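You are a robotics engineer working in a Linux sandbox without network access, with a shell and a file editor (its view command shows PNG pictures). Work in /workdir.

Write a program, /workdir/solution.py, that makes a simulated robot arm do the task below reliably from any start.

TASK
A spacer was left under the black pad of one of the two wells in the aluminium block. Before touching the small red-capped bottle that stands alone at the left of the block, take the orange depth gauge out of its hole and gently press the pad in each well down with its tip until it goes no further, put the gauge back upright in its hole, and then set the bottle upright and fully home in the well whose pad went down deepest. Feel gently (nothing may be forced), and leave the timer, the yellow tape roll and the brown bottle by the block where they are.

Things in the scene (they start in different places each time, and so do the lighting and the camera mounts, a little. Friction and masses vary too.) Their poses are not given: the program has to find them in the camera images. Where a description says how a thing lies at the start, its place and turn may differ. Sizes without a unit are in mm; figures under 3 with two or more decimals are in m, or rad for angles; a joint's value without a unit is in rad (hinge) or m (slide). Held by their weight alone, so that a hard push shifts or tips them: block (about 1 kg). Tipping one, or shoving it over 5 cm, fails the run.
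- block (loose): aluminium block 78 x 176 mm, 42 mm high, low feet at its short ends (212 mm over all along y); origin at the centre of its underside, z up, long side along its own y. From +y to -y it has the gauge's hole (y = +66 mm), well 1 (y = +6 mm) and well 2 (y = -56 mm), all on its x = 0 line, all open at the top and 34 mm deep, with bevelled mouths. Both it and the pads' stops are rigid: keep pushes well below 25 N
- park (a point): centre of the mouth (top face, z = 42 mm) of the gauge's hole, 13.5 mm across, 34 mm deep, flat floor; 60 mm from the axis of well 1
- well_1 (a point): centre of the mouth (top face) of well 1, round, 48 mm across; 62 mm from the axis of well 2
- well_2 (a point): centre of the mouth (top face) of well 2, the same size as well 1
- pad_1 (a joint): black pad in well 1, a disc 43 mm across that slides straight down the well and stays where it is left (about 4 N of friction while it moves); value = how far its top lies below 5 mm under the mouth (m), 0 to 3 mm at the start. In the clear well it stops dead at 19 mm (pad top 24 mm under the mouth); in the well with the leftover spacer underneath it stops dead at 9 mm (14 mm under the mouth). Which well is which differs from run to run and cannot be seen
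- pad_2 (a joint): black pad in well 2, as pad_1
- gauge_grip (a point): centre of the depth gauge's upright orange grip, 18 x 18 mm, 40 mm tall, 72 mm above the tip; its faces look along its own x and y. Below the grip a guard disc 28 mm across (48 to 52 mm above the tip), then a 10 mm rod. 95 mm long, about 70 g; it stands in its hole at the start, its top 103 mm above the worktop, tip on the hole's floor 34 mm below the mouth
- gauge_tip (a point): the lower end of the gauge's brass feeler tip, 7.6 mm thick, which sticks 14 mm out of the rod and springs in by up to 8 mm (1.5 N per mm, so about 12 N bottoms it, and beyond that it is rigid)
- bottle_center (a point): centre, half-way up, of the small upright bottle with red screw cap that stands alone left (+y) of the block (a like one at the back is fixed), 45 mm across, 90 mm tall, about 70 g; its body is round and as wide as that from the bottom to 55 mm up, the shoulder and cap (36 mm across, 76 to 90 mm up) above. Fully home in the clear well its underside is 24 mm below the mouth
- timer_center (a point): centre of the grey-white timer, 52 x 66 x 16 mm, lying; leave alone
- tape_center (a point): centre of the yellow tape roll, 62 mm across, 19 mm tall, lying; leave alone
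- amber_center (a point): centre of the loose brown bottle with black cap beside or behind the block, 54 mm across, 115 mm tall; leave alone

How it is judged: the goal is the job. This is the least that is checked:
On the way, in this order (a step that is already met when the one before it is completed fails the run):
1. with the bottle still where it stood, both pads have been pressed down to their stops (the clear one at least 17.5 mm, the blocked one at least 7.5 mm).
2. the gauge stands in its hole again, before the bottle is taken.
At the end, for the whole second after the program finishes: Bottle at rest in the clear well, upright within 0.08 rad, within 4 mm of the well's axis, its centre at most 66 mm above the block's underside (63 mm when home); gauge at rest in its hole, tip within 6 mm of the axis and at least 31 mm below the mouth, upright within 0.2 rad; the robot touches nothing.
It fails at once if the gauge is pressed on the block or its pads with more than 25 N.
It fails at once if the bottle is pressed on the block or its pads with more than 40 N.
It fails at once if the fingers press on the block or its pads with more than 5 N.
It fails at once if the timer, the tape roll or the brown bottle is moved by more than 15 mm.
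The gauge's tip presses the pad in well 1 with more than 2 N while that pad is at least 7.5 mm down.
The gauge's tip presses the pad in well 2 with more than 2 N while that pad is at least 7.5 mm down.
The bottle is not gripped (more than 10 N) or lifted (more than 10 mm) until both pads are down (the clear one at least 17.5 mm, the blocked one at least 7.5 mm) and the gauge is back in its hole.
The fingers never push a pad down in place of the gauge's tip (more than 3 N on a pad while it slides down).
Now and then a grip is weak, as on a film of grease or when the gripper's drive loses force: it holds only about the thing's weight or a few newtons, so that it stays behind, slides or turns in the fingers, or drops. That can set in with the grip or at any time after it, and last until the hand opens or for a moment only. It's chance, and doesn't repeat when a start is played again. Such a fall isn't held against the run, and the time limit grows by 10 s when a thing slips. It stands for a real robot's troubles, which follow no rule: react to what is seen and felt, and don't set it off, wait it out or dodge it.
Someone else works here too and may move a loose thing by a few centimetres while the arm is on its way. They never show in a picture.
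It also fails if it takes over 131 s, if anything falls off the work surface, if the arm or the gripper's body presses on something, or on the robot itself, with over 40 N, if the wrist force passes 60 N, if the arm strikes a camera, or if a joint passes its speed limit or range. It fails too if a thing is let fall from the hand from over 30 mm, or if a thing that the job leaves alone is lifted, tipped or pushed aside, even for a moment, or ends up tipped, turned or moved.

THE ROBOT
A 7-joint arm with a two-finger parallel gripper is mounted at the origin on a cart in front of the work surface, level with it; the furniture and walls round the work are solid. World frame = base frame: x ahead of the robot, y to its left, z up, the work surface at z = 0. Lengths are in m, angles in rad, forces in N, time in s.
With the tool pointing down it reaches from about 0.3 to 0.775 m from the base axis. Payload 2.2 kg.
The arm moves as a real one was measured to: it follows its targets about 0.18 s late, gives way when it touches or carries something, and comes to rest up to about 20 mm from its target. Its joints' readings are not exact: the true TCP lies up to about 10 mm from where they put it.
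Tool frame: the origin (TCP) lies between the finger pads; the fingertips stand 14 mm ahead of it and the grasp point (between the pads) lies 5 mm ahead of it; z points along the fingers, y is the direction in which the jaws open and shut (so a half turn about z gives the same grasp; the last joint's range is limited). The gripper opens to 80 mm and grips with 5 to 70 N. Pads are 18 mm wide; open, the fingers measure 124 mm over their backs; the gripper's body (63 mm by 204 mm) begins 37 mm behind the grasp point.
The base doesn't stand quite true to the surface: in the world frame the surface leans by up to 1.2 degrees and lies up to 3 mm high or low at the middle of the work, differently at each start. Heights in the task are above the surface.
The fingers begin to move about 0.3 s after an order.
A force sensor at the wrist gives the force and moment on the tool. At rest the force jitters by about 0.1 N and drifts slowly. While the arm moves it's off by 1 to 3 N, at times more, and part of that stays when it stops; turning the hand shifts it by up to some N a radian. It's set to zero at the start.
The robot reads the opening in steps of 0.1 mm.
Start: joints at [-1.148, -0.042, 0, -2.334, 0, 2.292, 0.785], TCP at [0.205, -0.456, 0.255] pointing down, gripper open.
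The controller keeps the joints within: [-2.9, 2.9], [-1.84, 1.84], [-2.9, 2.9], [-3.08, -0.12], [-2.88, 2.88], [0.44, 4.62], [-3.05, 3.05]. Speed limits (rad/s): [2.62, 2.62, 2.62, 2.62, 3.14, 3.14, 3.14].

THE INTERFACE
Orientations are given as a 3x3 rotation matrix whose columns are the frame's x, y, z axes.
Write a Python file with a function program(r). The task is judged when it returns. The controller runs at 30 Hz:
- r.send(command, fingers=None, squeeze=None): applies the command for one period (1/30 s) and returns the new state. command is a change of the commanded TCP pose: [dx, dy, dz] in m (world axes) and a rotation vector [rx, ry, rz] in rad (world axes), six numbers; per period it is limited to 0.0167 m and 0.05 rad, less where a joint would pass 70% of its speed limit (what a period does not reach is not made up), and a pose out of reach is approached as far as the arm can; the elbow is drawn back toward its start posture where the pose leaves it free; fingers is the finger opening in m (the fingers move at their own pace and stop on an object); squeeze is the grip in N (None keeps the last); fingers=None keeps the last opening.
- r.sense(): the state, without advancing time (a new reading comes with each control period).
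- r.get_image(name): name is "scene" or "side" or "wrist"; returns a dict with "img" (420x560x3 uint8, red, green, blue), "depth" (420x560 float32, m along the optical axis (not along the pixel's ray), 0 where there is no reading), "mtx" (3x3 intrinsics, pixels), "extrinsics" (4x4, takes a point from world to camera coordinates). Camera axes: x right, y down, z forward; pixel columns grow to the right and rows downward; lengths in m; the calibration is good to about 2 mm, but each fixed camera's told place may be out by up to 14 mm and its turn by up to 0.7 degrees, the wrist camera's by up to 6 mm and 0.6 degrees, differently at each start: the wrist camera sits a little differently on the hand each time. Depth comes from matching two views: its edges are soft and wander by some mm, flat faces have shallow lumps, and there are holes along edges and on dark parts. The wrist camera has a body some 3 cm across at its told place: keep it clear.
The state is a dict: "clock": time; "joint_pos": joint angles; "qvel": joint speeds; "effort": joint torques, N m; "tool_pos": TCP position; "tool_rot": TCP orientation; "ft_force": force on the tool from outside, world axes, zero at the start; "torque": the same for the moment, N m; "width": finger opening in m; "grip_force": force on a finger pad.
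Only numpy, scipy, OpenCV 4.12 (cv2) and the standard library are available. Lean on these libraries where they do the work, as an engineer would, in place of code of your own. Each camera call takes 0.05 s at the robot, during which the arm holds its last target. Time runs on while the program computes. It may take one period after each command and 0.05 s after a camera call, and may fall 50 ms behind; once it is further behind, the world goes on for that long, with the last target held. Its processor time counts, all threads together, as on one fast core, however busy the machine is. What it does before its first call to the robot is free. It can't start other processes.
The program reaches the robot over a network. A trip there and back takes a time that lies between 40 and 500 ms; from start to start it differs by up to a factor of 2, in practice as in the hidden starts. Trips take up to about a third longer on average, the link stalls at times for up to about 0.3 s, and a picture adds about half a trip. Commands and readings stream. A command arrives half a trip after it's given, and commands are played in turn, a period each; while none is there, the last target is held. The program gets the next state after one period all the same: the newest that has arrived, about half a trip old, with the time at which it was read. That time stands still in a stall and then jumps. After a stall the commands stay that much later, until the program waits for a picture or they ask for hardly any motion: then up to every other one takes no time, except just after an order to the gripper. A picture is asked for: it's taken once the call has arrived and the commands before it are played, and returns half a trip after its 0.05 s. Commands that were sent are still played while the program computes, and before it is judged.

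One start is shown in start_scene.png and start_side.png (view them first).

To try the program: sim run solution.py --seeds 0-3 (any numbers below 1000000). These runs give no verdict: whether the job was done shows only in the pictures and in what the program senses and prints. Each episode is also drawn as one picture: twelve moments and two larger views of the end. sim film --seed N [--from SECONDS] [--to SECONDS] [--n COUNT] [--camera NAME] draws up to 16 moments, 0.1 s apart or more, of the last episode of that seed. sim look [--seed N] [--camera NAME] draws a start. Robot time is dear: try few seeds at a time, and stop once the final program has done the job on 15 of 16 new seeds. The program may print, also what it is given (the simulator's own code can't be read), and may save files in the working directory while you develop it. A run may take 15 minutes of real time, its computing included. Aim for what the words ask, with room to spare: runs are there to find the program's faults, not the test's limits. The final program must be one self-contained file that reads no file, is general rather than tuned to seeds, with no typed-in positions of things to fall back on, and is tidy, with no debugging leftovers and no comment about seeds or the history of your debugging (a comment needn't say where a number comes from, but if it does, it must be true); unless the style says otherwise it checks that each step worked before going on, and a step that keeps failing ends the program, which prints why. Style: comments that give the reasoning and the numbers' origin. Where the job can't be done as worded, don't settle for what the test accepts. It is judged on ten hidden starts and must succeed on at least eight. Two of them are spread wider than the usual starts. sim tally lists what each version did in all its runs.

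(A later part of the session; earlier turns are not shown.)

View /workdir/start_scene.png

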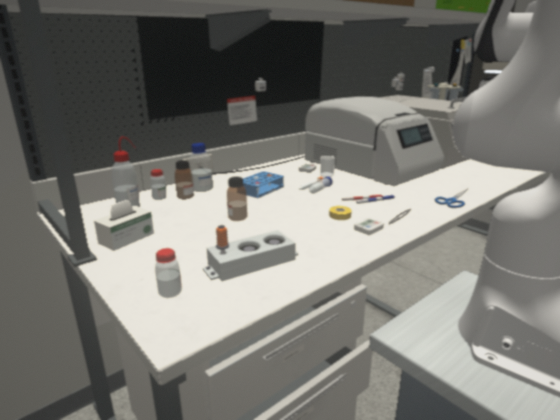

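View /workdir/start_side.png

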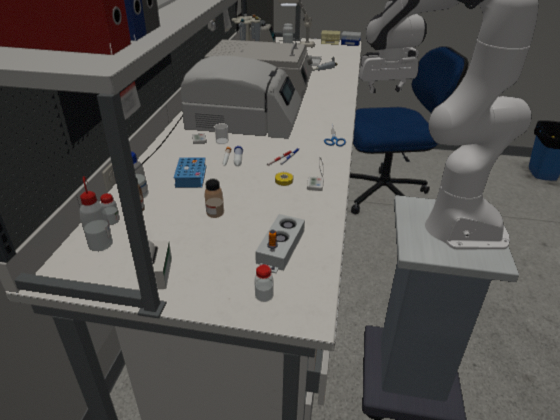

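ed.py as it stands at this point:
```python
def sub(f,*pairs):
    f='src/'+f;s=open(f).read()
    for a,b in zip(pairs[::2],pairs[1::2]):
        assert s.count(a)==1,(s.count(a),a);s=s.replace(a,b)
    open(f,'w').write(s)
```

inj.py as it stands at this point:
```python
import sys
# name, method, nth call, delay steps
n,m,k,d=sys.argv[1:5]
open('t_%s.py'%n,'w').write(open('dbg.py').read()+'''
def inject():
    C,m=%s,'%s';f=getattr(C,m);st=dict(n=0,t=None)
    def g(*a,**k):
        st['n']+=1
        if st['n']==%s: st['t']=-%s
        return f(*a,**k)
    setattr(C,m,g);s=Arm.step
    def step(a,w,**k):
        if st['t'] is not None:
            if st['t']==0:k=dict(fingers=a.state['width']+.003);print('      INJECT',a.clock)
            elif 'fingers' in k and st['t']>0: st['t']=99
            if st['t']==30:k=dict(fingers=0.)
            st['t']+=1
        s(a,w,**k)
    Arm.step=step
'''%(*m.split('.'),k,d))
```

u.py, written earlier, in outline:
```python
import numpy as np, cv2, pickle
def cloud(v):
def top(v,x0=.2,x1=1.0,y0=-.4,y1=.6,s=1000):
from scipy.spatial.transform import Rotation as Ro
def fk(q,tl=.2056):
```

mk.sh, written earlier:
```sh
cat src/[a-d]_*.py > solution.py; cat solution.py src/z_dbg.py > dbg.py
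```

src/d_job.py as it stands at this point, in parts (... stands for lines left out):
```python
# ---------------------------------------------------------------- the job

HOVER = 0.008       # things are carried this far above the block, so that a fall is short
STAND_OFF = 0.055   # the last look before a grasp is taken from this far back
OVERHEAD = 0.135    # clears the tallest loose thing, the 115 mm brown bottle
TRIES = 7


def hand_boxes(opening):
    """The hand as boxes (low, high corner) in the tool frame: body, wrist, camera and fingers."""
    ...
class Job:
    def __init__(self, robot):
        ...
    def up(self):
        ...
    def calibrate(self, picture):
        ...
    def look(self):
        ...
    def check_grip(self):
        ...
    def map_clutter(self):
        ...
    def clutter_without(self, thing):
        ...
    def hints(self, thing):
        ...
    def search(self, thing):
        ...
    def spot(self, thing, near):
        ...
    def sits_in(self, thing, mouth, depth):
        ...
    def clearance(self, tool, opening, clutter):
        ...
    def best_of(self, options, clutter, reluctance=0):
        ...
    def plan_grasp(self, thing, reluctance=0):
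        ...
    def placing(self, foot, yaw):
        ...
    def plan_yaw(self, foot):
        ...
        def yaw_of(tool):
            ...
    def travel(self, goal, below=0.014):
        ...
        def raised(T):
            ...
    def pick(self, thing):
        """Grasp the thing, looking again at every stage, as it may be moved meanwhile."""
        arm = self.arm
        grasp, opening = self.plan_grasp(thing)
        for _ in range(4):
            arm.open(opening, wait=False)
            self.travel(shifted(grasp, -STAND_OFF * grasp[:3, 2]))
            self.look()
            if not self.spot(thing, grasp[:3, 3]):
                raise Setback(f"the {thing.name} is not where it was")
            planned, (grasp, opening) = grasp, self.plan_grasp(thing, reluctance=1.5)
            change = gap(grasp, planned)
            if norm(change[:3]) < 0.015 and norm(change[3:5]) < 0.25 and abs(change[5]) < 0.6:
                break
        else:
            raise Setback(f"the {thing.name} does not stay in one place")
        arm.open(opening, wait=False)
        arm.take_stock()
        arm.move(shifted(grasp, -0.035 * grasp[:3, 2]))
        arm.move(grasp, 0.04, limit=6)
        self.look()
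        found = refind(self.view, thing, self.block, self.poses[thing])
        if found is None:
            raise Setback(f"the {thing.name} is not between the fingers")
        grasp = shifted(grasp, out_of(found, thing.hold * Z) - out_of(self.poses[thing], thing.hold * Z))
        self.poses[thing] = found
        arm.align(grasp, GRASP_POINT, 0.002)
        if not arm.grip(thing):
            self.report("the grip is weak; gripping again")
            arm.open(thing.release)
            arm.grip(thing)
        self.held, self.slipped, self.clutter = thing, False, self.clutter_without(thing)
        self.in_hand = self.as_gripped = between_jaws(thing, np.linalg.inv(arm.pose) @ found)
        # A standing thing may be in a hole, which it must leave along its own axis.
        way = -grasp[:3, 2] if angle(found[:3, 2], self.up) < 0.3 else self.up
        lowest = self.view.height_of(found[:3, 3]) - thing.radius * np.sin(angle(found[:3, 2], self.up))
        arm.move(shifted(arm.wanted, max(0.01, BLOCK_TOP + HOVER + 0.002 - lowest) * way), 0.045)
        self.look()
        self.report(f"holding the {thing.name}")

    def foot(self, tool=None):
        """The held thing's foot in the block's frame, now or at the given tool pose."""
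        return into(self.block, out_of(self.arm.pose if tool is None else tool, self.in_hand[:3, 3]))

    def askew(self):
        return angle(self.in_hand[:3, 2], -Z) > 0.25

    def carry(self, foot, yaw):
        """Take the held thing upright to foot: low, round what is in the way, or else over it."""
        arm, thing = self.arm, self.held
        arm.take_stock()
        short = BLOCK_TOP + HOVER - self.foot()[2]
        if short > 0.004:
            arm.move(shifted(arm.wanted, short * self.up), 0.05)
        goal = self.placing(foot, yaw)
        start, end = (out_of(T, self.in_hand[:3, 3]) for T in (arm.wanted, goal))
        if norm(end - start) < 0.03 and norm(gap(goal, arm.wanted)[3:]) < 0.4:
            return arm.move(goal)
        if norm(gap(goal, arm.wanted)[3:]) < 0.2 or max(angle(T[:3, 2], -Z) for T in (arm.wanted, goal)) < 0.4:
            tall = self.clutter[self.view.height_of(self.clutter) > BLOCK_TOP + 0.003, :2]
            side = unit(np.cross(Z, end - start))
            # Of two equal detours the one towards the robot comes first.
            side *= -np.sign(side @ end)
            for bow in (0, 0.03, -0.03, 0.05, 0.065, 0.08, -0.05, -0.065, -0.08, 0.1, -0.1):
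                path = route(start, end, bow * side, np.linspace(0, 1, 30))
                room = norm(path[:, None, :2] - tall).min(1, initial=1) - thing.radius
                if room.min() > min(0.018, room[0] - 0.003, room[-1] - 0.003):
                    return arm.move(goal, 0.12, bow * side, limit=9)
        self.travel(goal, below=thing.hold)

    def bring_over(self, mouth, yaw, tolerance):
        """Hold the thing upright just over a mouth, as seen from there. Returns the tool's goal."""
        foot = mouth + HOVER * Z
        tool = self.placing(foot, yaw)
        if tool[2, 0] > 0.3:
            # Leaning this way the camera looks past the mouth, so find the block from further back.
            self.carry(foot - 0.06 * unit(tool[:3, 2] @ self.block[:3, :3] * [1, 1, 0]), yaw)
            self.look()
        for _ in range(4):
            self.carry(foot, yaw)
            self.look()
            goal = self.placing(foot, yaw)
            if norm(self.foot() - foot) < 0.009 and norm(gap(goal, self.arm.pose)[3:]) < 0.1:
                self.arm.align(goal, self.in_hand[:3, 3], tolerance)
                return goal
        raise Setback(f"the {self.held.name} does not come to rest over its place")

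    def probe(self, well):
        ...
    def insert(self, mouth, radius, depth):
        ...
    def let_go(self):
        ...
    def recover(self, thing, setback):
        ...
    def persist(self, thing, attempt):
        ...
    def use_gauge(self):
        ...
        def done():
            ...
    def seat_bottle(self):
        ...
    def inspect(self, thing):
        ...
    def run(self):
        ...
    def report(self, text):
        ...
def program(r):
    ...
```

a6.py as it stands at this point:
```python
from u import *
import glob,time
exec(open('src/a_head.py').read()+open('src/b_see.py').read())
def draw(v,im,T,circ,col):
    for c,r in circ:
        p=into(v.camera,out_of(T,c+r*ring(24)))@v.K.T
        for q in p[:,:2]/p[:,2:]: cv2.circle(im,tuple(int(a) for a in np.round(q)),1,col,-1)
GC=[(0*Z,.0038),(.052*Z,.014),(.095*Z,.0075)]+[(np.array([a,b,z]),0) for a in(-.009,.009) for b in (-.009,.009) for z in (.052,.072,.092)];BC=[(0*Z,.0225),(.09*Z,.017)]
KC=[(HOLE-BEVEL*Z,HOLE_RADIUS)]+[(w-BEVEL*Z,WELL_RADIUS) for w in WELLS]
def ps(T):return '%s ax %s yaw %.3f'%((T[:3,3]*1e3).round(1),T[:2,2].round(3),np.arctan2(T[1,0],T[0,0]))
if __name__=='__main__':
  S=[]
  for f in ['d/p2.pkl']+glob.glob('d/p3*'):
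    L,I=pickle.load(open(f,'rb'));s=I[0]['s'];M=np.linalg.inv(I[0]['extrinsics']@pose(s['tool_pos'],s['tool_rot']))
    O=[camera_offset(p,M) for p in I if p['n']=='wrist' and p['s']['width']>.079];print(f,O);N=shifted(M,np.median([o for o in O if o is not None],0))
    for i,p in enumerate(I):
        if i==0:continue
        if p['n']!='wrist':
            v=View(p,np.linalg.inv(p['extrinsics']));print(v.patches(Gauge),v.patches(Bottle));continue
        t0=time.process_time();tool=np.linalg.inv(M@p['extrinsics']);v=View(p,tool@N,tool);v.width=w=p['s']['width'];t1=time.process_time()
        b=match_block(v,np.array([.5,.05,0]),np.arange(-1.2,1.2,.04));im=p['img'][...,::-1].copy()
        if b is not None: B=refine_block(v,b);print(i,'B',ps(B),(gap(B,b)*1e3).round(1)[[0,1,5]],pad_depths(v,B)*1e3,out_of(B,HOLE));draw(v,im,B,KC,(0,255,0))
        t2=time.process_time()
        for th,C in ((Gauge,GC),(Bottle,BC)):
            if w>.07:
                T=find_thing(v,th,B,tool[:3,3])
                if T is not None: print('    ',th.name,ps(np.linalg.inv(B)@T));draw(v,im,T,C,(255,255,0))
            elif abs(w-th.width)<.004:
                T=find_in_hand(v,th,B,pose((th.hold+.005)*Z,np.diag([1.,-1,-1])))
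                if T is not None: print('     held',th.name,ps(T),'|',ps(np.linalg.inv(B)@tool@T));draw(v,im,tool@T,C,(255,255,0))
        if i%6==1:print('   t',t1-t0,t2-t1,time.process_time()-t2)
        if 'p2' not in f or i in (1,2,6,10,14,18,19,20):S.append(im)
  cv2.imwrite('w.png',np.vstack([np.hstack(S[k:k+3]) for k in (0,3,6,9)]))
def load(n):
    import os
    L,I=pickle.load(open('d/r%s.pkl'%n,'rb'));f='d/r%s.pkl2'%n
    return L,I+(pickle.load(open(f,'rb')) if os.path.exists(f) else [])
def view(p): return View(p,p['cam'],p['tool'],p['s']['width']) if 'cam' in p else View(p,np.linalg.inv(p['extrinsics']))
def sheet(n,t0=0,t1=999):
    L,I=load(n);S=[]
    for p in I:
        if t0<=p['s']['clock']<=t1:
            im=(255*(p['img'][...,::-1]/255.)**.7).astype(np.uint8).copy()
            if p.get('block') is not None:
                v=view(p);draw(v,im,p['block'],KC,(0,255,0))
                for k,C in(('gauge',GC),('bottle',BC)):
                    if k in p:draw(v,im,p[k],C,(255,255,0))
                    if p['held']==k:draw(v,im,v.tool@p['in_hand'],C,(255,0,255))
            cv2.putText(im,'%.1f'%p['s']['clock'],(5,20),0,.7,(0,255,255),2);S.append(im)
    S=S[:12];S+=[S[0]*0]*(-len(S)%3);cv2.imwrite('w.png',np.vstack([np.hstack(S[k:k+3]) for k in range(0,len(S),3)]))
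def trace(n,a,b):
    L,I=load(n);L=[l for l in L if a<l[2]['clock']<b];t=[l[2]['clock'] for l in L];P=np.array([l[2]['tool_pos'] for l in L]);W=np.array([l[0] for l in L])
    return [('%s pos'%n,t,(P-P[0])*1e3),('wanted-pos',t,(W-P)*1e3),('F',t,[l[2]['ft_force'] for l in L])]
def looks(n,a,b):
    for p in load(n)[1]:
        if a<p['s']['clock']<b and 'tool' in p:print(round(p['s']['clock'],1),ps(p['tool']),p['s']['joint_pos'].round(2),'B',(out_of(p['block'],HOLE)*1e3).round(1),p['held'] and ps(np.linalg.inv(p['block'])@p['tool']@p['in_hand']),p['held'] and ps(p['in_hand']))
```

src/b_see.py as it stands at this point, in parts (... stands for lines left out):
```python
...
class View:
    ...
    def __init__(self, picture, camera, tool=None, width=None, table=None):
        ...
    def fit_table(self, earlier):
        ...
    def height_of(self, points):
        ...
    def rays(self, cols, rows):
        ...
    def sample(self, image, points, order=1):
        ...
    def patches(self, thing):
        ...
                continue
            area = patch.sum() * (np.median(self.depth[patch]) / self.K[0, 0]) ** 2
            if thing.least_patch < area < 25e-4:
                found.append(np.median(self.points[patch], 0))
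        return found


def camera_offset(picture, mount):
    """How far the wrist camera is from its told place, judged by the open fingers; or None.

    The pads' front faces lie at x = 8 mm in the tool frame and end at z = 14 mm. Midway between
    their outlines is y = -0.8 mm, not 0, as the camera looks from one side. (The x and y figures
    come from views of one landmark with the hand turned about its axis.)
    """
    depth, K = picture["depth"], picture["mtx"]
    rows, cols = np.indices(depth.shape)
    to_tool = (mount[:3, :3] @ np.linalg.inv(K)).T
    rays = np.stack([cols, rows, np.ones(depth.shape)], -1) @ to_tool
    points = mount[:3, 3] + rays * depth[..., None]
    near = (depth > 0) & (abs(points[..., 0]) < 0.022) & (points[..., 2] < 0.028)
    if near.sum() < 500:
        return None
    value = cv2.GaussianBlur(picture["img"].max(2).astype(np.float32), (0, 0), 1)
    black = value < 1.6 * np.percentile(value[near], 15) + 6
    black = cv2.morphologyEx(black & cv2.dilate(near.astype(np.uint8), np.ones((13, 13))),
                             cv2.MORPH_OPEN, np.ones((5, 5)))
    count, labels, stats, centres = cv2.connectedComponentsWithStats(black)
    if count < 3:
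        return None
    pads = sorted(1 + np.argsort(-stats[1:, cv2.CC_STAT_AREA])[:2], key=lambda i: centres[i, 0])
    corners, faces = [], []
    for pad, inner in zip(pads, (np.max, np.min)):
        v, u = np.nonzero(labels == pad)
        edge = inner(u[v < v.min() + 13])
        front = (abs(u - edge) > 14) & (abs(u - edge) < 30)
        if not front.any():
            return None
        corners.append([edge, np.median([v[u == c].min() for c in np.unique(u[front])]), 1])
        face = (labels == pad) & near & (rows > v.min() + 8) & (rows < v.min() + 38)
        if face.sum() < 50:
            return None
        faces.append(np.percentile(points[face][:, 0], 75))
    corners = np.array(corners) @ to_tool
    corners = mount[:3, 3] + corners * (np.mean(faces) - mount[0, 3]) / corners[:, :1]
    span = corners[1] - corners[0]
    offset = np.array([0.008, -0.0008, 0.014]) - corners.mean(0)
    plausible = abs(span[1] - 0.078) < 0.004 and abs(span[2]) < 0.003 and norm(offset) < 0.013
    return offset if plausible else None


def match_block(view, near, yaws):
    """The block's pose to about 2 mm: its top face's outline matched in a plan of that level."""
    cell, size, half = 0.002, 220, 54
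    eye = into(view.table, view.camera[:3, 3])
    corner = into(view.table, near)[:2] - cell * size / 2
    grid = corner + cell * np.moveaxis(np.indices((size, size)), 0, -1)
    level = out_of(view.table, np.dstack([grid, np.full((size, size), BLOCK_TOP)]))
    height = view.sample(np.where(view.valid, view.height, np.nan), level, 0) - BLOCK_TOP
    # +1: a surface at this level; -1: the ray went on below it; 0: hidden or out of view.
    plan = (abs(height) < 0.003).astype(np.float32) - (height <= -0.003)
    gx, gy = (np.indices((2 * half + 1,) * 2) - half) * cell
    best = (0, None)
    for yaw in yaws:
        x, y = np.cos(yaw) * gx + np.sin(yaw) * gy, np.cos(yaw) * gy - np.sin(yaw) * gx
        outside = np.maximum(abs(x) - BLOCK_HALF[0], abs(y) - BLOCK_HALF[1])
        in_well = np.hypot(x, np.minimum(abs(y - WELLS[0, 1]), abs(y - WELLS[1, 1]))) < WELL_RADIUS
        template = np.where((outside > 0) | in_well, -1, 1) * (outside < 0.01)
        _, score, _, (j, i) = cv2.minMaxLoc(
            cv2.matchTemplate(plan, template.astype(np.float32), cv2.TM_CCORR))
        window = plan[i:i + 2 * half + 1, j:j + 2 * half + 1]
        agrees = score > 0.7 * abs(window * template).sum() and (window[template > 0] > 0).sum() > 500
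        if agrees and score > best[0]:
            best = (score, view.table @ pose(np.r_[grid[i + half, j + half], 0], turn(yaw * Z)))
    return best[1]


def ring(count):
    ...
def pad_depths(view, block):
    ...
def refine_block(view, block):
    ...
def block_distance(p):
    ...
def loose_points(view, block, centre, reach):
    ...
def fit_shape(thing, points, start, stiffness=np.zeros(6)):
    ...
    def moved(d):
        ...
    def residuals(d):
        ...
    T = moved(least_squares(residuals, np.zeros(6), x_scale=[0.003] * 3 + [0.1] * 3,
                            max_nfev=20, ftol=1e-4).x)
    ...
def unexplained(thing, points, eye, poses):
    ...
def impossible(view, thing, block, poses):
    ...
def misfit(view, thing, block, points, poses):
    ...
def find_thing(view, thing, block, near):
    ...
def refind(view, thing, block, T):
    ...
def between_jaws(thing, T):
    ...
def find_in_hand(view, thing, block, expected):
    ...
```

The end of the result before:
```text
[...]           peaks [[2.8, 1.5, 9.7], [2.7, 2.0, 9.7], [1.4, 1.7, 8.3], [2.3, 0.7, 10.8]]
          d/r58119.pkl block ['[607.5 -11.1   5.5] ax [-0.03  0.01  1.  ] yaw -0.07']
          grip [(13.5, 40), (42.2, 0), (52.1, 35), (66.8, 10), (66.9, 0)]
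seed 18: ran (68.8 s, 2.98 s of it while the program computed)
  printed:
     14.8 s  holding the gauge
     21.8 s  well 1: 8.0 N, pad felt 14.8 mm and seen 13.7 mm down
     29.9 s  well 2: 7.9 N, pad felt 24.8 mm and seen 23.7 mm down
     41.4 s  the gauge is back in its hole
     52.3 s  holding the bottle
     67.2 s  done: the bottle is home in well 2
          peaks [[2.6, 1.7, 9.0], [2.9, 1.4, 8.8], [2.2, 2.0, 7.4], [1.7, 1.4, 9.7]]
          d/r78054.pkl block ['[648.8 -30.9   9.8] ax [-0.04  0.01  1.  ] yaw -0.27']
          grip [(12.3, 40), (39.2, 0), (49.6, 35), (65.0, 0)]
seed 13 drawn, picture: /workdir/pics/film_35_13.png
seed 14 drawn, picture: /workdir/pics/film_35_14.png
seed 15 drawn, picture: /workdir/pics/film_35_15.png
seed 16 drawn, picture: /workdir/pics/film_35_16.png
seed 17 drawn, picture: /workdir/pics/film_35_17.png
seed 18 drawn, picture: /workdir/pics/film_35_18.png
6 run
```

```bash
cd /workdir; python3 - <<'E'
from a6 import *
sheet(42216,55,70)
for p in load(42216)[1]:
    if p['s']['clock']>55: print(p['n'],view(p).patches(Bottle))
E
```

View /workdir/w.png

View /workdir/pics/film_35_18.png

```text
wrist []
wrist []
side [array([ 0.5587, -0.3597,  0.0096])]
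wrist [array([ 0.5657, -0.3272,  0.0121]), array([ 0.5374, -0.3764,  0.0139])]
scene [array([ 0.5441, -0.3302,  0.0064])]
wrist [array([ 0.5666, -0.3263,  0.0134]), array([ 0.5385, -0.3756,  0.0155])]
```

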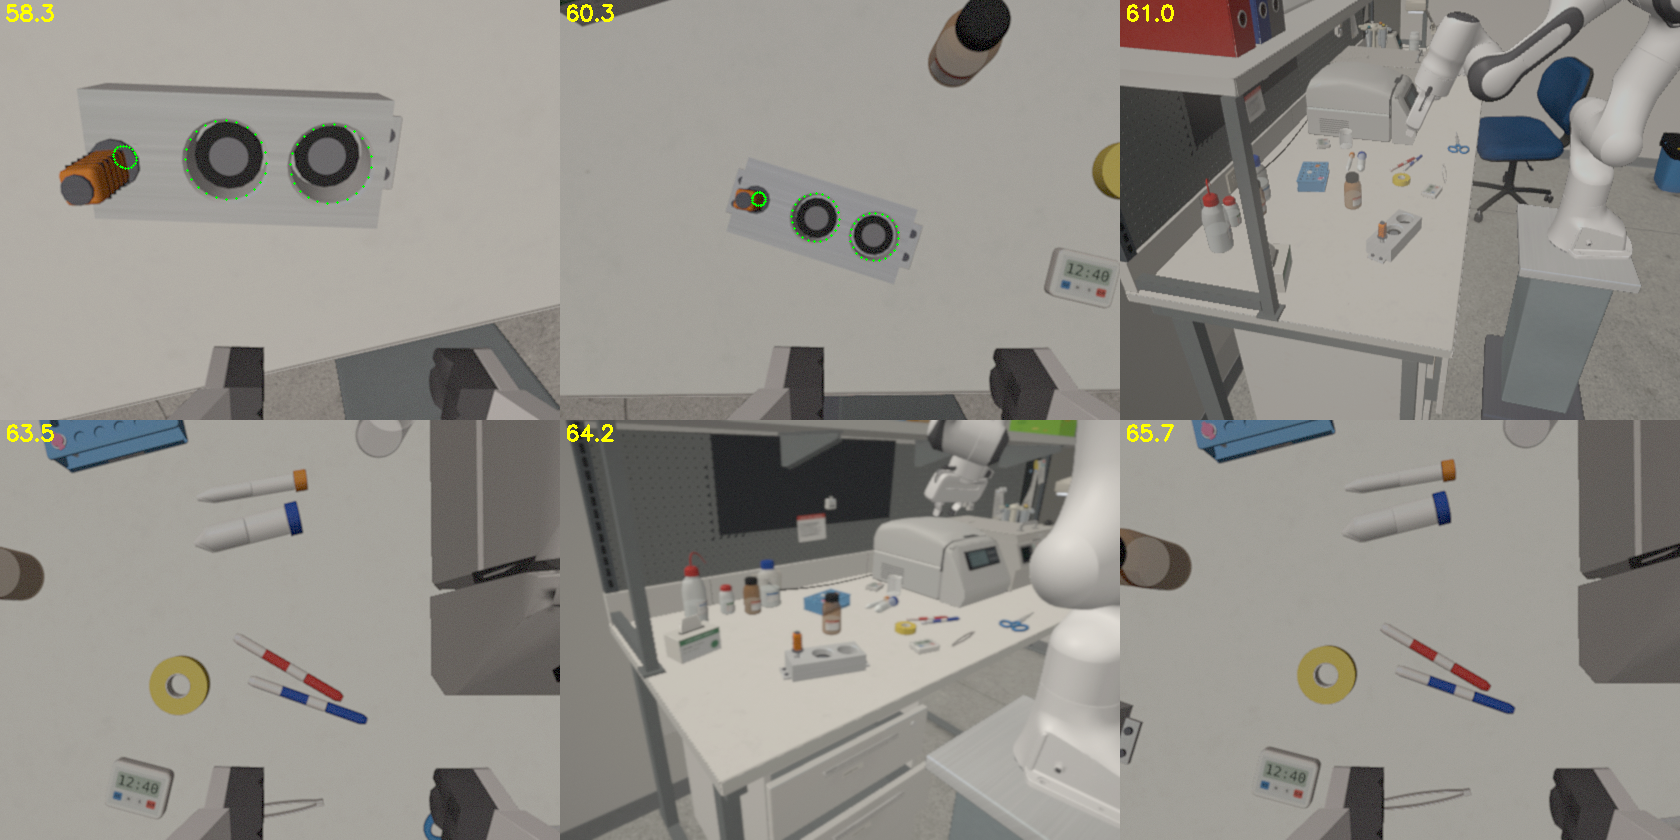

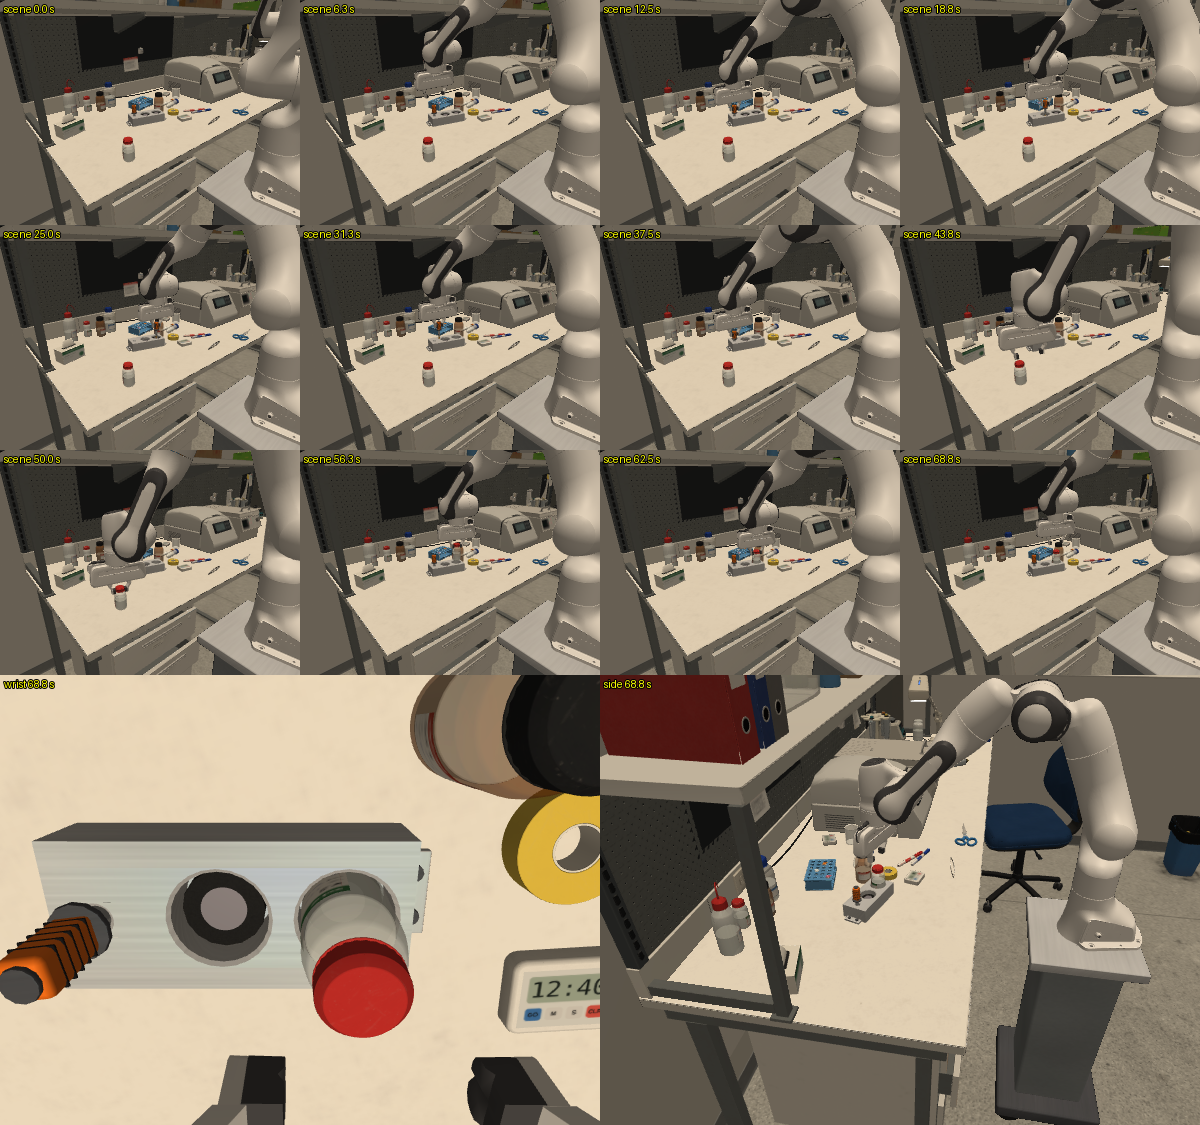

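```bash
cd /workdir; python3 - <<'E'
from a6 import *
looks(54157,54,70)
from ed import sub
sub('d_job.py',"STAND_OFF = ","SKIM = 0.014        # and this far above the open table, where the arm's height error is larger\nSTAND_OFF = ",
"        arm.move(shifted(arm.wanted, max(0.01, BLOCK_TOP + HOVER + 0.002 - lowest) * way), 0.045)","""        on_table = standing and block_distance(into(self.block, found[:3, 3])) > thing.radius
        height = SKIM if on_table else BLOCK_TOP + HOVER + 0.002
        arm.move(shifted(arm.wanted, max(0.01, height - lowest) * way), 0.045)""",
"        way = -grasp[:3, 2] if angle(found[:3, 2], self.up) < 0.3 else self.up","        standing = angle(found[:3, 2], self.up) < 0.3\n        way = -grasp[:3, 2] if standing else self.up",
'''    def carry(self''','''    def skim(self, goal):
        """Head for the goal just above the table while the way is wide open: dropped from here
        the bottle should stay on its feet, while from the block's height it topples and rolls."""
        start = self.arm.wanted
        goal = shifted(goal, (SKIM - self.foot(goal)[2]) * self.up)
        shares = np.linspace(0, 1, 40)
        path = route(self.foot(start), self.foot(goal), 0, shares)
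        loose = norm(path[:, None, :2] - into(self.block, self.clutter)[:, :2]).min(1, initial=1)
        share = shares[np.argmax(np.minimum(block_distance(path), loose) < self.held.radius + 0.04)]
        if share * norm(path[-1] - path[0]) > 0.04:
            self.arm.move(from_coordinates(route(coordinates(start), coordinates(goal), 0, share)), 0.12, limit=9)

    def carry(self''',
'''        short = BLOCK_TOP + HOVER - self.foot()[2]
        if short > 0.004:
            arm.move(shifted(arm.wanted, short * self.up), 0.05)
        goal = self.placing(foot, yaw)
''','''        goal = self.placing(foot, yaw)
        if self.foot()[2] < 2 * SKIM and not self.askew():
            self.skim(goal)
        short = BLOCK_TOP + HOVER - self.foot(arm.wanted)[2]
        if short > 0.004:
            arm.move(shifted(arm.wanted, (short + 0.002) * self.up), 0.05)
''')
E
sh mk.sh; python3 inj.py c Job.carry 4 25; sim run t_c.py --seeds 16; sim run dbg.py --seeds 19-24 | grep -v -E '[0-9] spot | over \['
```

```text
54.9 [417.8 377.1 136.2] ax [0.04  0.009] yaw -0.001 [ 0.71  0.33  0.02 -2.2  -0.05  2.57  1.56] B [601.3  -9.2  43.8] [-67.3 488.4  53. ] ax [ 0.021 -0.013] yaw -0.284 [-2.6  0.2 86.1] ax [0.029 0.002] yaw -0.000
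61.2 [ 631.7 -124.8  138.1] ax [0.064 0.008] yaw 0.000 [-0.11  0.51 -0.09 -1.9   0.1   2.47  0.52] B [596.7 -11.3  41.6] [  5.5 -53.3  48.6] ax [-0.015 -0.03 ] yaw -0.280 [-2.6  0.1 86.2] ax [0.028 0.003] yaw 0.000
69.2 [ 627.7 -126.2  106.7] ax [ 0.062 -0.02 ] yaw 0.001 [-0.17  0.56 -0.03 -1.92  0.01  2.54  0.58] B [596.2 -10.5  41.6] [ -0.7 -55.9  17.5] ax [0.001 0.   ] yaw -0.281 [-2.9  0.4 86.1] ax [ 0.032 -0.001] yaw 0.000
seed 16: ran (91.27 s, 3.44 s of it while the program computed)
  peaks (forces smoothed over 0.04 s; joint_speed as a share of its limit): {'wrist_N': 8.6, 'joint_speed': 0.39}; upsets: ['bottle was moved 20 mm at 44.9 s']
  printed:
          4.5 spot gauge [-2.5 69.6  7.4] ax [ 0.01 -0.05  1.  ] yaw 0.06
          4.5 spot bottle False
          7.0 spot gauge [-0.2 67.2  7.3] ax [ 0.   -0.01  1.  ] yaw 0.12
     15.1 s  holding the gauge
          17.0 over [ 2.3 -2.9  7.8] hand [-0.2 -0.2 82.2] ax [ 0.01  0.   -1.  ] yaw -0.00 yaw 0.04 w 17.8 trip 0.38
     23.0 s  well 1: 7.9 N, pad felt 25.1 mm and seen 23.8 mm down
          25.0 over [ 1.6 -2.6  8.4] hand [-0.1 -0.2 82.1] ax [ 0.01  0.   -1.  ] yaw -0.00 yaw 0.04 w 17.8 trip 0.38
     29.9 s  well 2: 7.8 N, pad felt 14.9 mm and seen 13.8 mm down
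          34.5 over [-0.2 -1.   7.6] hand [-0.1 -0.1 82.1] ax [ 0.01  0.   -1.  ] yaw -0.00 yaw 0.04 w 17.8 trip 0.37
          42.6 spot gauge [ 1.2 65.9  7.3] ax [ 0.   -0.01  1.  ] yaw 0.11
     42.6 s  the gauge is back in its hole
          46.3 spot bottle [-30.5 379.9  -0.7] ax [ 0.03 -0.01  1.  ] yaw 0.08
          48.5 spot bottle [-35.3 379.7  -0.7] ax [ 0.02 -0.01  1.  ] yaw 0.08
     55.6 s  holding the bottle
          INJECT 56.4
     58.3 s  it slipped out of the fingers
          61.7 spot bottle [-41.6 334.9  21.9] ax [-0.21 -0.98 -0.01] yaw -0.22
          63.7 spot bottle [-39.2 332.8  22.1] ax [-0.22 -0.98 -0.02] yaw -0.22
          68.9 spot bottle [-48.5 334.   22. ] ax [-0.23 -0.97 -0.01] yaw -0.23
     75.7 s  holding the bottle
          82.0 over [0.8 1.1 8.5] hand [45.4  2.1 71.5] ax [-0.56 -0.03 -0.83] yaw -0.00 yaw 1.51 w 34.2 trip 0.38
          89.5 spot bottle [-0.3  5.1 17.3] ax [0.01 0.   1.  ] yaw 0.07
     89.5 s  done: the bottle is home in well 1
          peaks [[2.7, 0.9, 9.3], [2.8, 1.9, 8.9], [2.4, 3.8, 7.9], [1.6, 0.9, 9.3]]
          d/r63033.pkl block ['[574.3 -25.9   7.7] ax [-0.02  0.03  1.  ] yaw -0.09']
          grip [(12.4, 40), (40.6, 0), (53.6, 35), (53.8, 45), (57.1, 0), (73.0, 35), (87.6, 0)]
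seed 16 drawn, picture: /workdir/pics/film_36_16.png
1 run
seed 19: ran (66.78 s, 3.17 s of it while the program computed)
  peaks (forces smoothed over 0.04 s; joint_speed as a share of its limit): {'wrist_N': 9.24, 'joint_speed': 0.26}
  printed:
     13.9 s  holding the gauge
     21.2 s  well 1: 8.4 N, pad felt 18.6 mm and seen 13.7 mm down
     29.1 s  well 2: 8.3 N, pad felt 24.5 mm and seen 23.6 mm down
     41.4 s  the gauge is back in its hole
     50.7 s  holding the bottle
     65.1 s  done: the bottle is home in well 2
          peaks [[2.9, 1.5, 9.6], [2.7, 1.4, 9.3], [2.1, 1.6, 8.0], [2.3, 0.7, 9.9]]
          d/r64026.pkl block ['[517.1 -31.1   5.3] ax [-0.04  0.01  1.  ] yaw -0.29']
          grip [(11.2, 40), (11.4, 30), (11.5, 25), (17.8, 40), (39.2, 0), (48.8, 35), (63.1, 0)]
seed 20: ran (74.08 s, 3.1 s of it while the program computed)
  peaks (forces smoothed over 0.04 s; joint_speed as a share of its limit): {'wrist_N': 10.73, 'joint_speed': 0.28}; upsets: ['bottle was moved 26 mm at 46.0 s']
  printed:
     15.1 s  holding the gauge
     22.2 s  well 1: 8.2 N, pad felt 14.8 mm and seen 13.7 mm down
     30.8 s  well 2: 8.3 N, pad felt 24.5 mm and seen 23.7 mm down
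     44.6 s  the gauge is back in its hole
     56.8 s  holding the bottle
     72.3 s  done: the bottle is home in well 2
          peaks [[2.6, 0.9, 9.6], [3.0, 2.1, 9.9], [2.3, 2.2, 10.0], [2.6, 1.3, 11.1]]
          d/r80802.pkl block ['[526.2 -60.4   5.2] ax [-0.03  0.03  1.  ] yaw 0.04']
          grip [(12.3, 40), (42.2, 5), (42.3, 0), (54.7, 35), (70.0, 0)]
seed 21: ran (64.5 s, 3.04 s of it while the program computed)
  peaks (forces smoothed over 0.04 s; joint_speed as a share of its limit): {'wrist_N': 7.91, 'joint_speed': 0.34}
  printed:
     15.3 s  holding the gauge
     23.3 s  well 1: 7.9 N, pad felt 24.5 mm and seen 23.7 mm down
     30.2 s  well 2: 7.8 N, pad felt 14.7 mm and seen 13.6 mm down
     41.4 s  the gauge is back in its hole
     50.1 s  holding the bottle
     62.8 s  done: the bottle is home in well 1
          peaks [[2.6, 0.9, 8.9], [2.5, 1.1, 8.7], [1.6, 1.9, 6.7], [1.4, 0.7, 8.5]]
          d/r25777.pkl block ['[606.2 102.5   4.4] ax [-0.01  0.03  1.  ] yaw -0.31']
          grip [(12.9, 40), (15.4, 5), (15.5, 40), (15.8, 70), (39.5, 0), (48.3, 35), (60.9, 0)]
seed 22: ran (90.53 s, 4.22 s of it while the program computed)
  peaks (forces smoothed over 0.04 s; joint_speed as a share of its limit): {'wrist_N': 9.56, 'joint_speed': 0.3}
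  printed:
     13.9 s  holding the gauge
     20.2 s  the gauge has slid 5 mm and turned 0.01 rad
     20.5 s  well 1: 8.0 N, pad felt 10.1 mm and seen 13.7 mm down
     40.8 s  holding the gauge
     49.5 s  well 2: 8.3 N, pad felt 25.0 mm and seen 23.6 mm down
     63.1 s  the gauge is back in its hole
     72.3 s  holding the bottle
     88.8 s  done: the bottle is home in well 2
          peaks [[2.7, 1.5, 9.2], [2.1, 1.7, 7.8], [3.2, 1.2, 10.3], [1.5, 2.1, 7.9], [1.9, 0.8, 9.9]]
          d/r26554.pkl block ['[542.5  22.5   3.5] ax [-0.02  0.02  1.  ] yaw 0.14']
          grip [(11.4, 40), (20.9, 70), (29.9, 0), (38.2, 40), (60.8, 5), (60.8, 0), (70.5, 35), (86.8, 0)]
seed 23: ran (68.0 s, 2.97 s of it while the program computed)
  peaks (forces smoothed over 0.04 s; joint_speed as a share of its limit): {'wrist_N': 11.02, 'joint_speed': 0.32}; upsets: ['bottle was moved 27 mm at 6.2 s']
  printed:
     14.3 s  holding the gauge
     22.3 s  well 1: 8.2 N, pad felt 24.5 mm and seen 23.8 mm down
     29.3 s  well 2: 8.2 N, pad felt 14.9 mm and seen 13.8 mm down
     41.9 s  the gauge is back in its hole
     51.7 s  holding the bottle
     66.3 s  done: the bottle is home in well 1
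          peaks [[2.8, 1.2, 9.6], [3.6, 0.9, 9.3], [1.8, 2.2, 7.7], [2.0, 1.2, 9.5]]
          d/r24696.pkl block ['[543.2  70.4   4.9] ax [-0.03  0.03  1.  ] yaw -0.24']
          grip [(11.6, 40), (39.7, 0), (49.9, 35), (50.5, 45), (64.2, 0)]
seed 24: ran (80.51 s, 3.43 s of it while the program computed)
  peaks (forces smoothed over 0.04 s; joint_speed as a share of its limit): {'wrist_N': 14.46, 'joint_speed': 0.34}; upsets: ['bottle was moved 35 mm at 6.4 s']
  printed:
     15.7 s  holding the gauge
     23.8 s  well 1: 7.4 N, pad felt 25.5 mm and seen 23.7 mm down
     31.1 s  well 2: 8.2 N, pad felt 15.1 mm and seen 13.7 mm down
     44.6 s  the gauge is back in its hole
     53.8 s  the fingers shut to 56 mm, not on the bottle
     64.3 s  holding the bottle
     68.5 s  the bottle has slid 4 mm and turned 0.01 rad
     78.8 s  done: the bottle is home in well 1
          peaks [[2.4, 1.3, 10.5], [3.1, 1.9, 10.6], [2.1, 1.6, 9.5], [4.5, 1.0, 14.8]]
          d/r10212.pkl block ['[441.5  85.    3.6] ax [-0.04 -0.01  1.  ] yaw 0.02']
          grip [(13.0, 40), (42.3, 0), (54.3, 35), (54.3, 40), (55.1, 0), (62.5, 35), (67.1, 40), (69.2, 70), (76.6, 0)]
seed 19 drawn, picture: /workdir/pics/film_42_19.png
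seed 20 drawn, picture: /workdir/pics/film_42_20.png
seed 21 drawn, picture: /workdir/pics/film_42_21.png
seed 22 drawn, picture: /workdir/pics/film_42_22.png
seed 23 drawn, picture: /workdir/pics/film_42_23.png
seed 24 drawn, picture: /workdir/pics/film_42_24.png
6 run
```

```bash
cd /workdir; python3 - <<'E'
from a6 import *
from u import DH
for f in sorted(glob.glob('d/r*.pkl')):
    L,I=load(f[3:-4]);s=I[0]['s'];M=np.linalg.inv(I[0]['extrinsics']@pose(s['tool_pos'],s['tool_rot']))
    O=[camera_offset(p,M) for p in I[:5] if p['n']=='wrist'];v=view(I[1]);h,sa,va=v.hsv
    m=Gauge.colour(h)&(norm(v.points-out_of(I[2]['block'],HOLE+.04*Z))<.05)
    print(f,[None if o is None else (o*1e3).round(1).tolist() for o in O],np.sort(sa[m])[-15],np.median(va[m]),len(v.patches(Gauge)))
for n in ('scene','side'):
    p=pickle.load(open(glob.glob('d/p0*')[0],'rb'))[n];v=View(p,np.linalg.inv(p['extrinsics']));P=v.points[v.firm];P=P[(P[:,0]>.5)&(P[:,1]>-.3)&(P[:,1]<.38)]
    for z in np.arange(.36,.58,.02):
        a=P[abs(P[:,2]-z)<.01]
        if len(a)>5:print(n,round(z,2),np.sort(a[:,0])[3].round(3),end='; ')
looks(10212,60,80);plot(trace(10212,64,78)+trace(25777,49,63),H=220)
E
```

View /workdir/t.png

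```text
d/r10212.pkl [[-5.6, 4.3, 0.6], [-5.6, 4.4, 0.6], [-5.6, 4.4, 0.6], None] 252 87.0 1
d/r24696.pkl [[-0.6, -0.1, 8.0], [-0.6, -0.2, 7.8], [-0.8, -1.5, 8.2], [-0.8, -1.1, 8.2]] 253 105.5 1
d/r25506.pkl [[-1.3, -2.1, 4.7], [-1.3, -2.1, 4.7], [-1.3, -2.0, 4.7], [-1.3, -2.1, 4.6]] 143 95.0 1
d/r25777.pkl [[-3.5, 0.4, 4.6], [-3.5, 0.2, 4.7], [-3.6, 0.1, 4.0], [-3.6, 0.5, 3.3]] 250 94.0 1
d/r26554.pkl [[0.9, -0.6, 1.5], [0.9, -0.6, 1.5], [0.9, -0.5, 1.7], [0.9, -0.6, 1.5]] 127 87.0 1
d/r42216.pkl [[3.3, -1.2, 1.7], [3.3, -1.1, 1.7], [3.3, -1.1, 1.7], [3.3, -1.1, 1.7]] 164 130.0 1
d/r54157.pkl [[0.9, -1.3, 4.4], [0.9, -1.2, 4.7], [0.9, -1.2, 4.7], [0.9, -1.3, 4.4]] 249 78.0 1
d/r55691.pkl [[2.1, 3.6, 0.9], [2.0, 3.8, 1.0], [2.1, 3.6, 0.9], [2.1, 3.6, 0.9]] 131 108.0 4
d/r58119.pkl [[-5.3, 1.4, 6.8], [-5.3, 1.5, 6.8], [-5.3, 1.5, 6.8], [-5.3, 1.5, 6.6]] 252 84.0 1
d/r63033.pkl [[1.0, 1.2, 6.8], [1.1, 1.3, 6.7], [1.0, 1.4, 6.8], None] 244 77.0 1
d/r64026.pkl [None, None, None, None] 248 70.0 1
d/r66220.pkl [[-1.3, -2.5, 5.8], [-1.3, -2.6, 5.6], [-1.3, -2.5, 5.8], [-1.3, -2.6, 5.5]] 252 87.0 1
d/r66923.pkl [[-2.2, -0.0, -1.5], [-2.2, 0.1, -1.5], [-2.3, -0.0, -1.4], None] 134 93.0 1
d/r67704.pkl [[-3.8, 0.6, 6.6], [-3.9, 0.6, 6.9], [-3.9, 0.7, 6.8], [-3.8, 0.7, 6.8]] 251 72.0 1
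d/r74744.pkl [[-5.2, -1.0, 0.3], [-5.1, -1.0, 0.2], [-5.2, -1.0, 0.3], [-5.2, -1.0, 0.3]] 248 72.0 1
d/r75826.pkl [[-1.9, -1.7, 7.4], [-1.9, -1.6, 7.4], [-2.0, -1.5, 7.5], [-1.9, -1.7, 7.4]] 250 74.0 1
d/r78054.pkl [[1.5, -0.5, 7.6], [1.5, -0.6, 7.6], [1.5, -0.5, 7.6], [1.5, -0.3, 7.4]] 249 88.0 1
d/r79917.pkl [[-0.4, 2.5, 4.9], [-0.4, 2.5, 5.0], [-0.4, 2.9, 3.6], [-0.4, 2.5, 5.0]] 139 99.0 2
d/r80802.pkl [[-2.3, -0.1, 5.4], None, [-2.3, 1.0, 6.8], None] 243 87.0 1
d/r84642.pkl [[-3.1, 5.3, 6.7], [-3.1, 5.3, 6.7], [-3.1, 5.2, 6.7], [-3.1, 5.2, 6.5]] 250 78.0 1
scene 0.36 1.051; scene 0.38 1.052; scene 0.4 1.053; scene 0.42 0.99; scene 0.44 0.933; scene 0.46 0.861; scene 0.48 0.798; scene 0.5 0.759; scene 0.52 0.693; scene 0.54 0.691; side 0.36 1.062; side 0.38 1.063; side 0.4 1.062; side 0.42 1.064; side 0.44 1.067; side 0.52 0.699; side 0.54 0.699; side 0.56 0.748; 61.2 [452.  225.9  86.8] ax [0.032 0.022] yaw 0.522 [ 0.43  0.32  0.03 -2.4  -0.01  2.76  0.73] B [435.4 152.7  42.3] None None
64.3 [454.9 226.8 101.6] ax [0.039 0.025] yaw 0.521 [ 0.43  0.29  0.03 -2.4  -0.01  2.74  0.73] B [435.4 152.8  42.4] [ 24.7 140.1  14.2] ax [-0.008  0.009] yaw 0.481 [-0.3  0.4 84.5] ax [ 0.    -0.011] yaw -0.000
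68.5 [435.2  88.  134.1] ax [0.026 0.033] yaw 0.780 [ 0.3   0.07 -0.1  -2.61  0.08  2.71  0.13] B [430.7 151.   43.1] [ 4.5  6.2 45.3] ax [ 0.012 -0.02 ] yaw 0.748 [-0.1 -0.7 88.6] ax [0.001 0.007] yaw -0.000
75.7 [430.7  91.6 106.4] ax [0.044 0.017] yaw 0.784 [ 0.22  0.14 -0.01 -2.63  0.03  2.81  0.19] B [430.2 152.1  43.2] [ 0.7  6.7 17.7] ax [-0. -0.] yaw 0.751 [-0.6 -0.9 88.5] ax [0.006 0.01 ] yaw -0.000
78.7 [430.1  92.7 163.4] ax [0.044 0.019] yaw 0.785 [ 0.22 -0.03 -0.01 -2.63  0.02  2.65  0.2 ] B [431.4 151.6  43.4] None None
```

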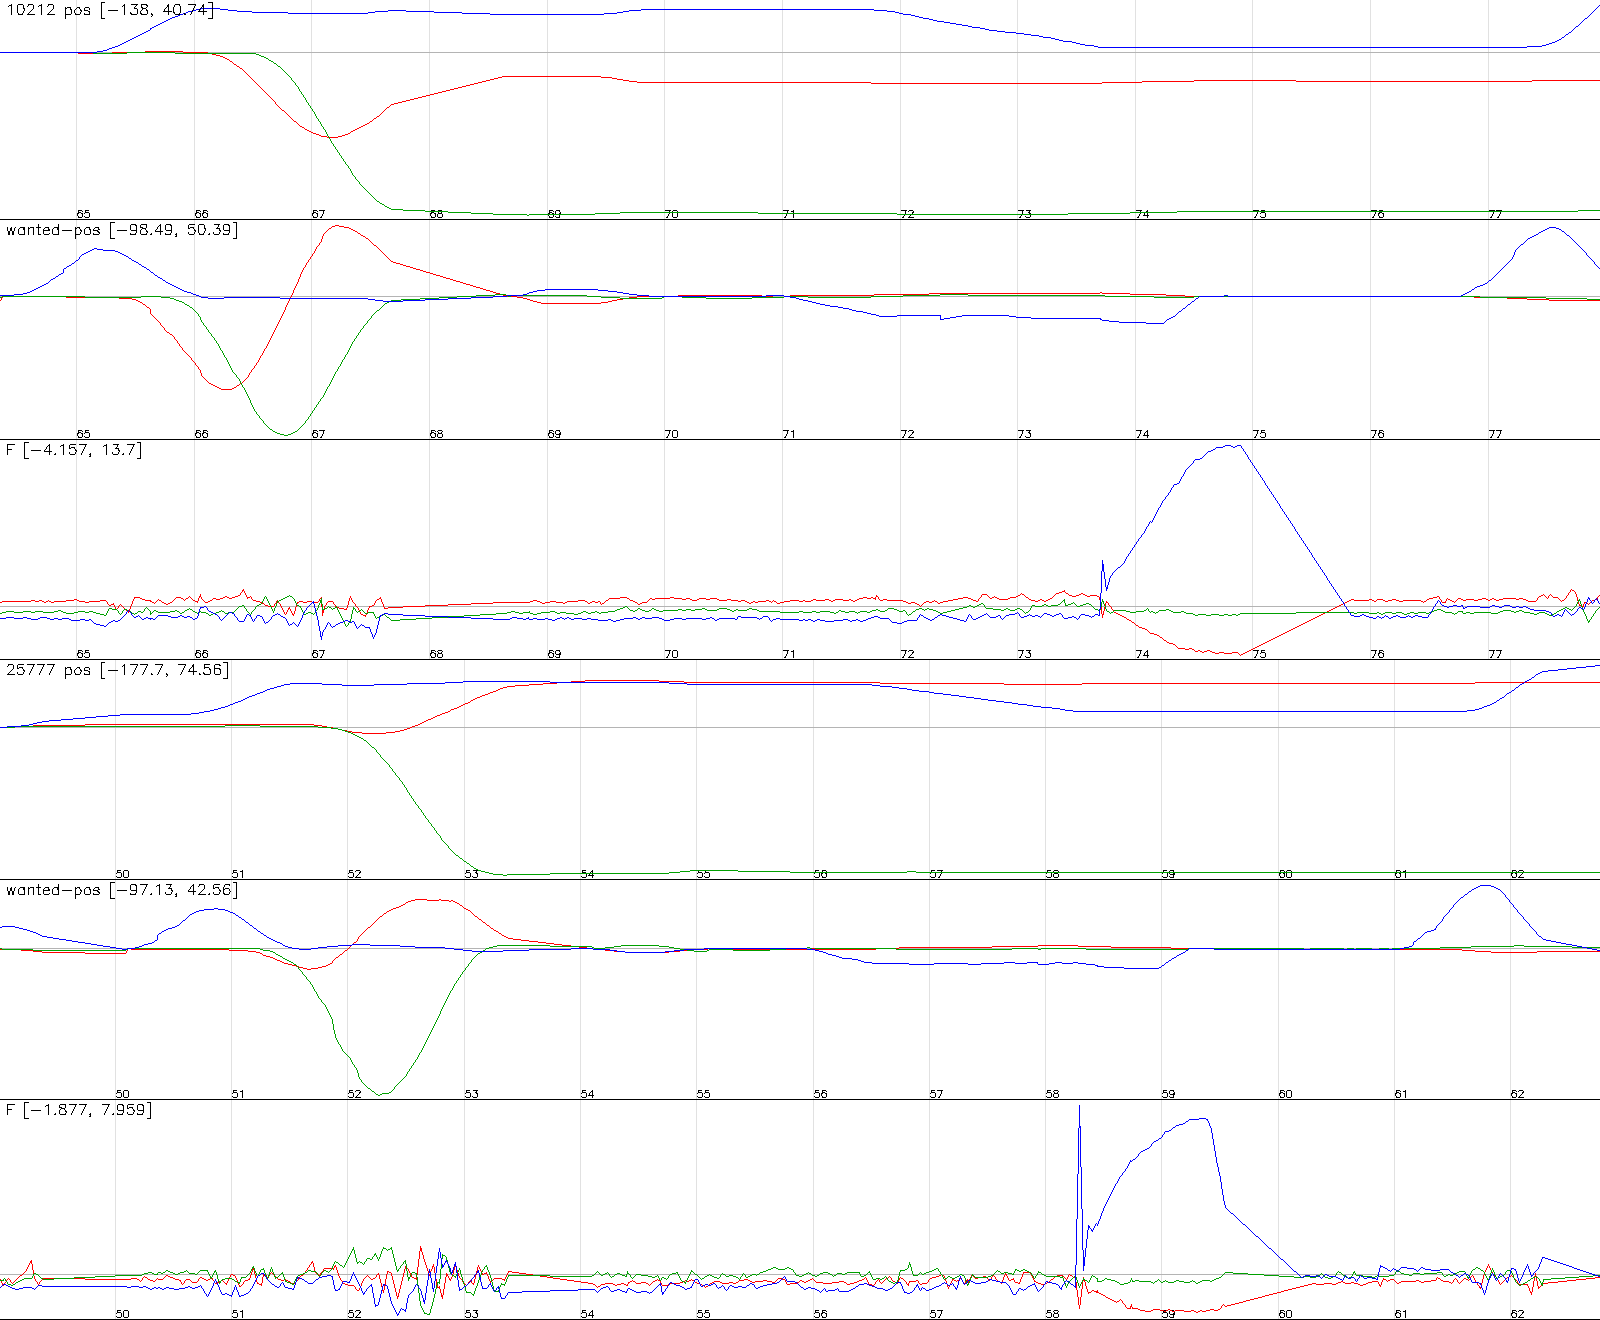

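```bash
cd /workdir; python3 - <<'E'
from a6 import *
import a6
src=open('src/b_see.py').read();src=src[src.index('def camera_offset'):src.index('def match_block')].replace("    return offset if","    print(span,offset,stats[pads]);return offset if")
exec(src);S=[]
for n in (64026,80802):
    L,I=load(n);s=I[0]['s'];M=np.linalg.inv(I[0]['extrinsics']@pose(s['tool_pos'],s['tool_rot']))
    for i in (0,2,3):print(camera_offset(I[i],M))
    S.append(np.hstack([I[i]['img'][280:,:,::-1] for i in (0,2,3)]))
cv2.imwrite('w.png',np.vstack(S))
E
```

View /workdir/w.png

```text
[0.     0.0757 0.0211] [0.0036 0.0003 0.0107] [[ 180  369   16   48  446]
 [ 469  345   76   75 3353]]
None
None
None
[0.     0.0771 0.0001] [-0.0023 -0.0001  0.0054] [[ 159  341   45   60 1575]
 [ 486  341   74   79 3713]]
[-0.0023 -0.0001  0.0054]
[0.     0.0799 0.0035] [-0.0023  0.0012  0.0068] [[ 157  347   38   35 1002]
 [ 487  340   73   80 3667]]
None
[0.     0.0787 0.0027] [-0.0023  0.001   0.0068] [[ 157  348   40   34 1086]
 [ 486  341   74   79 3617]]
[-0.0023  0.001   0.0068]
```

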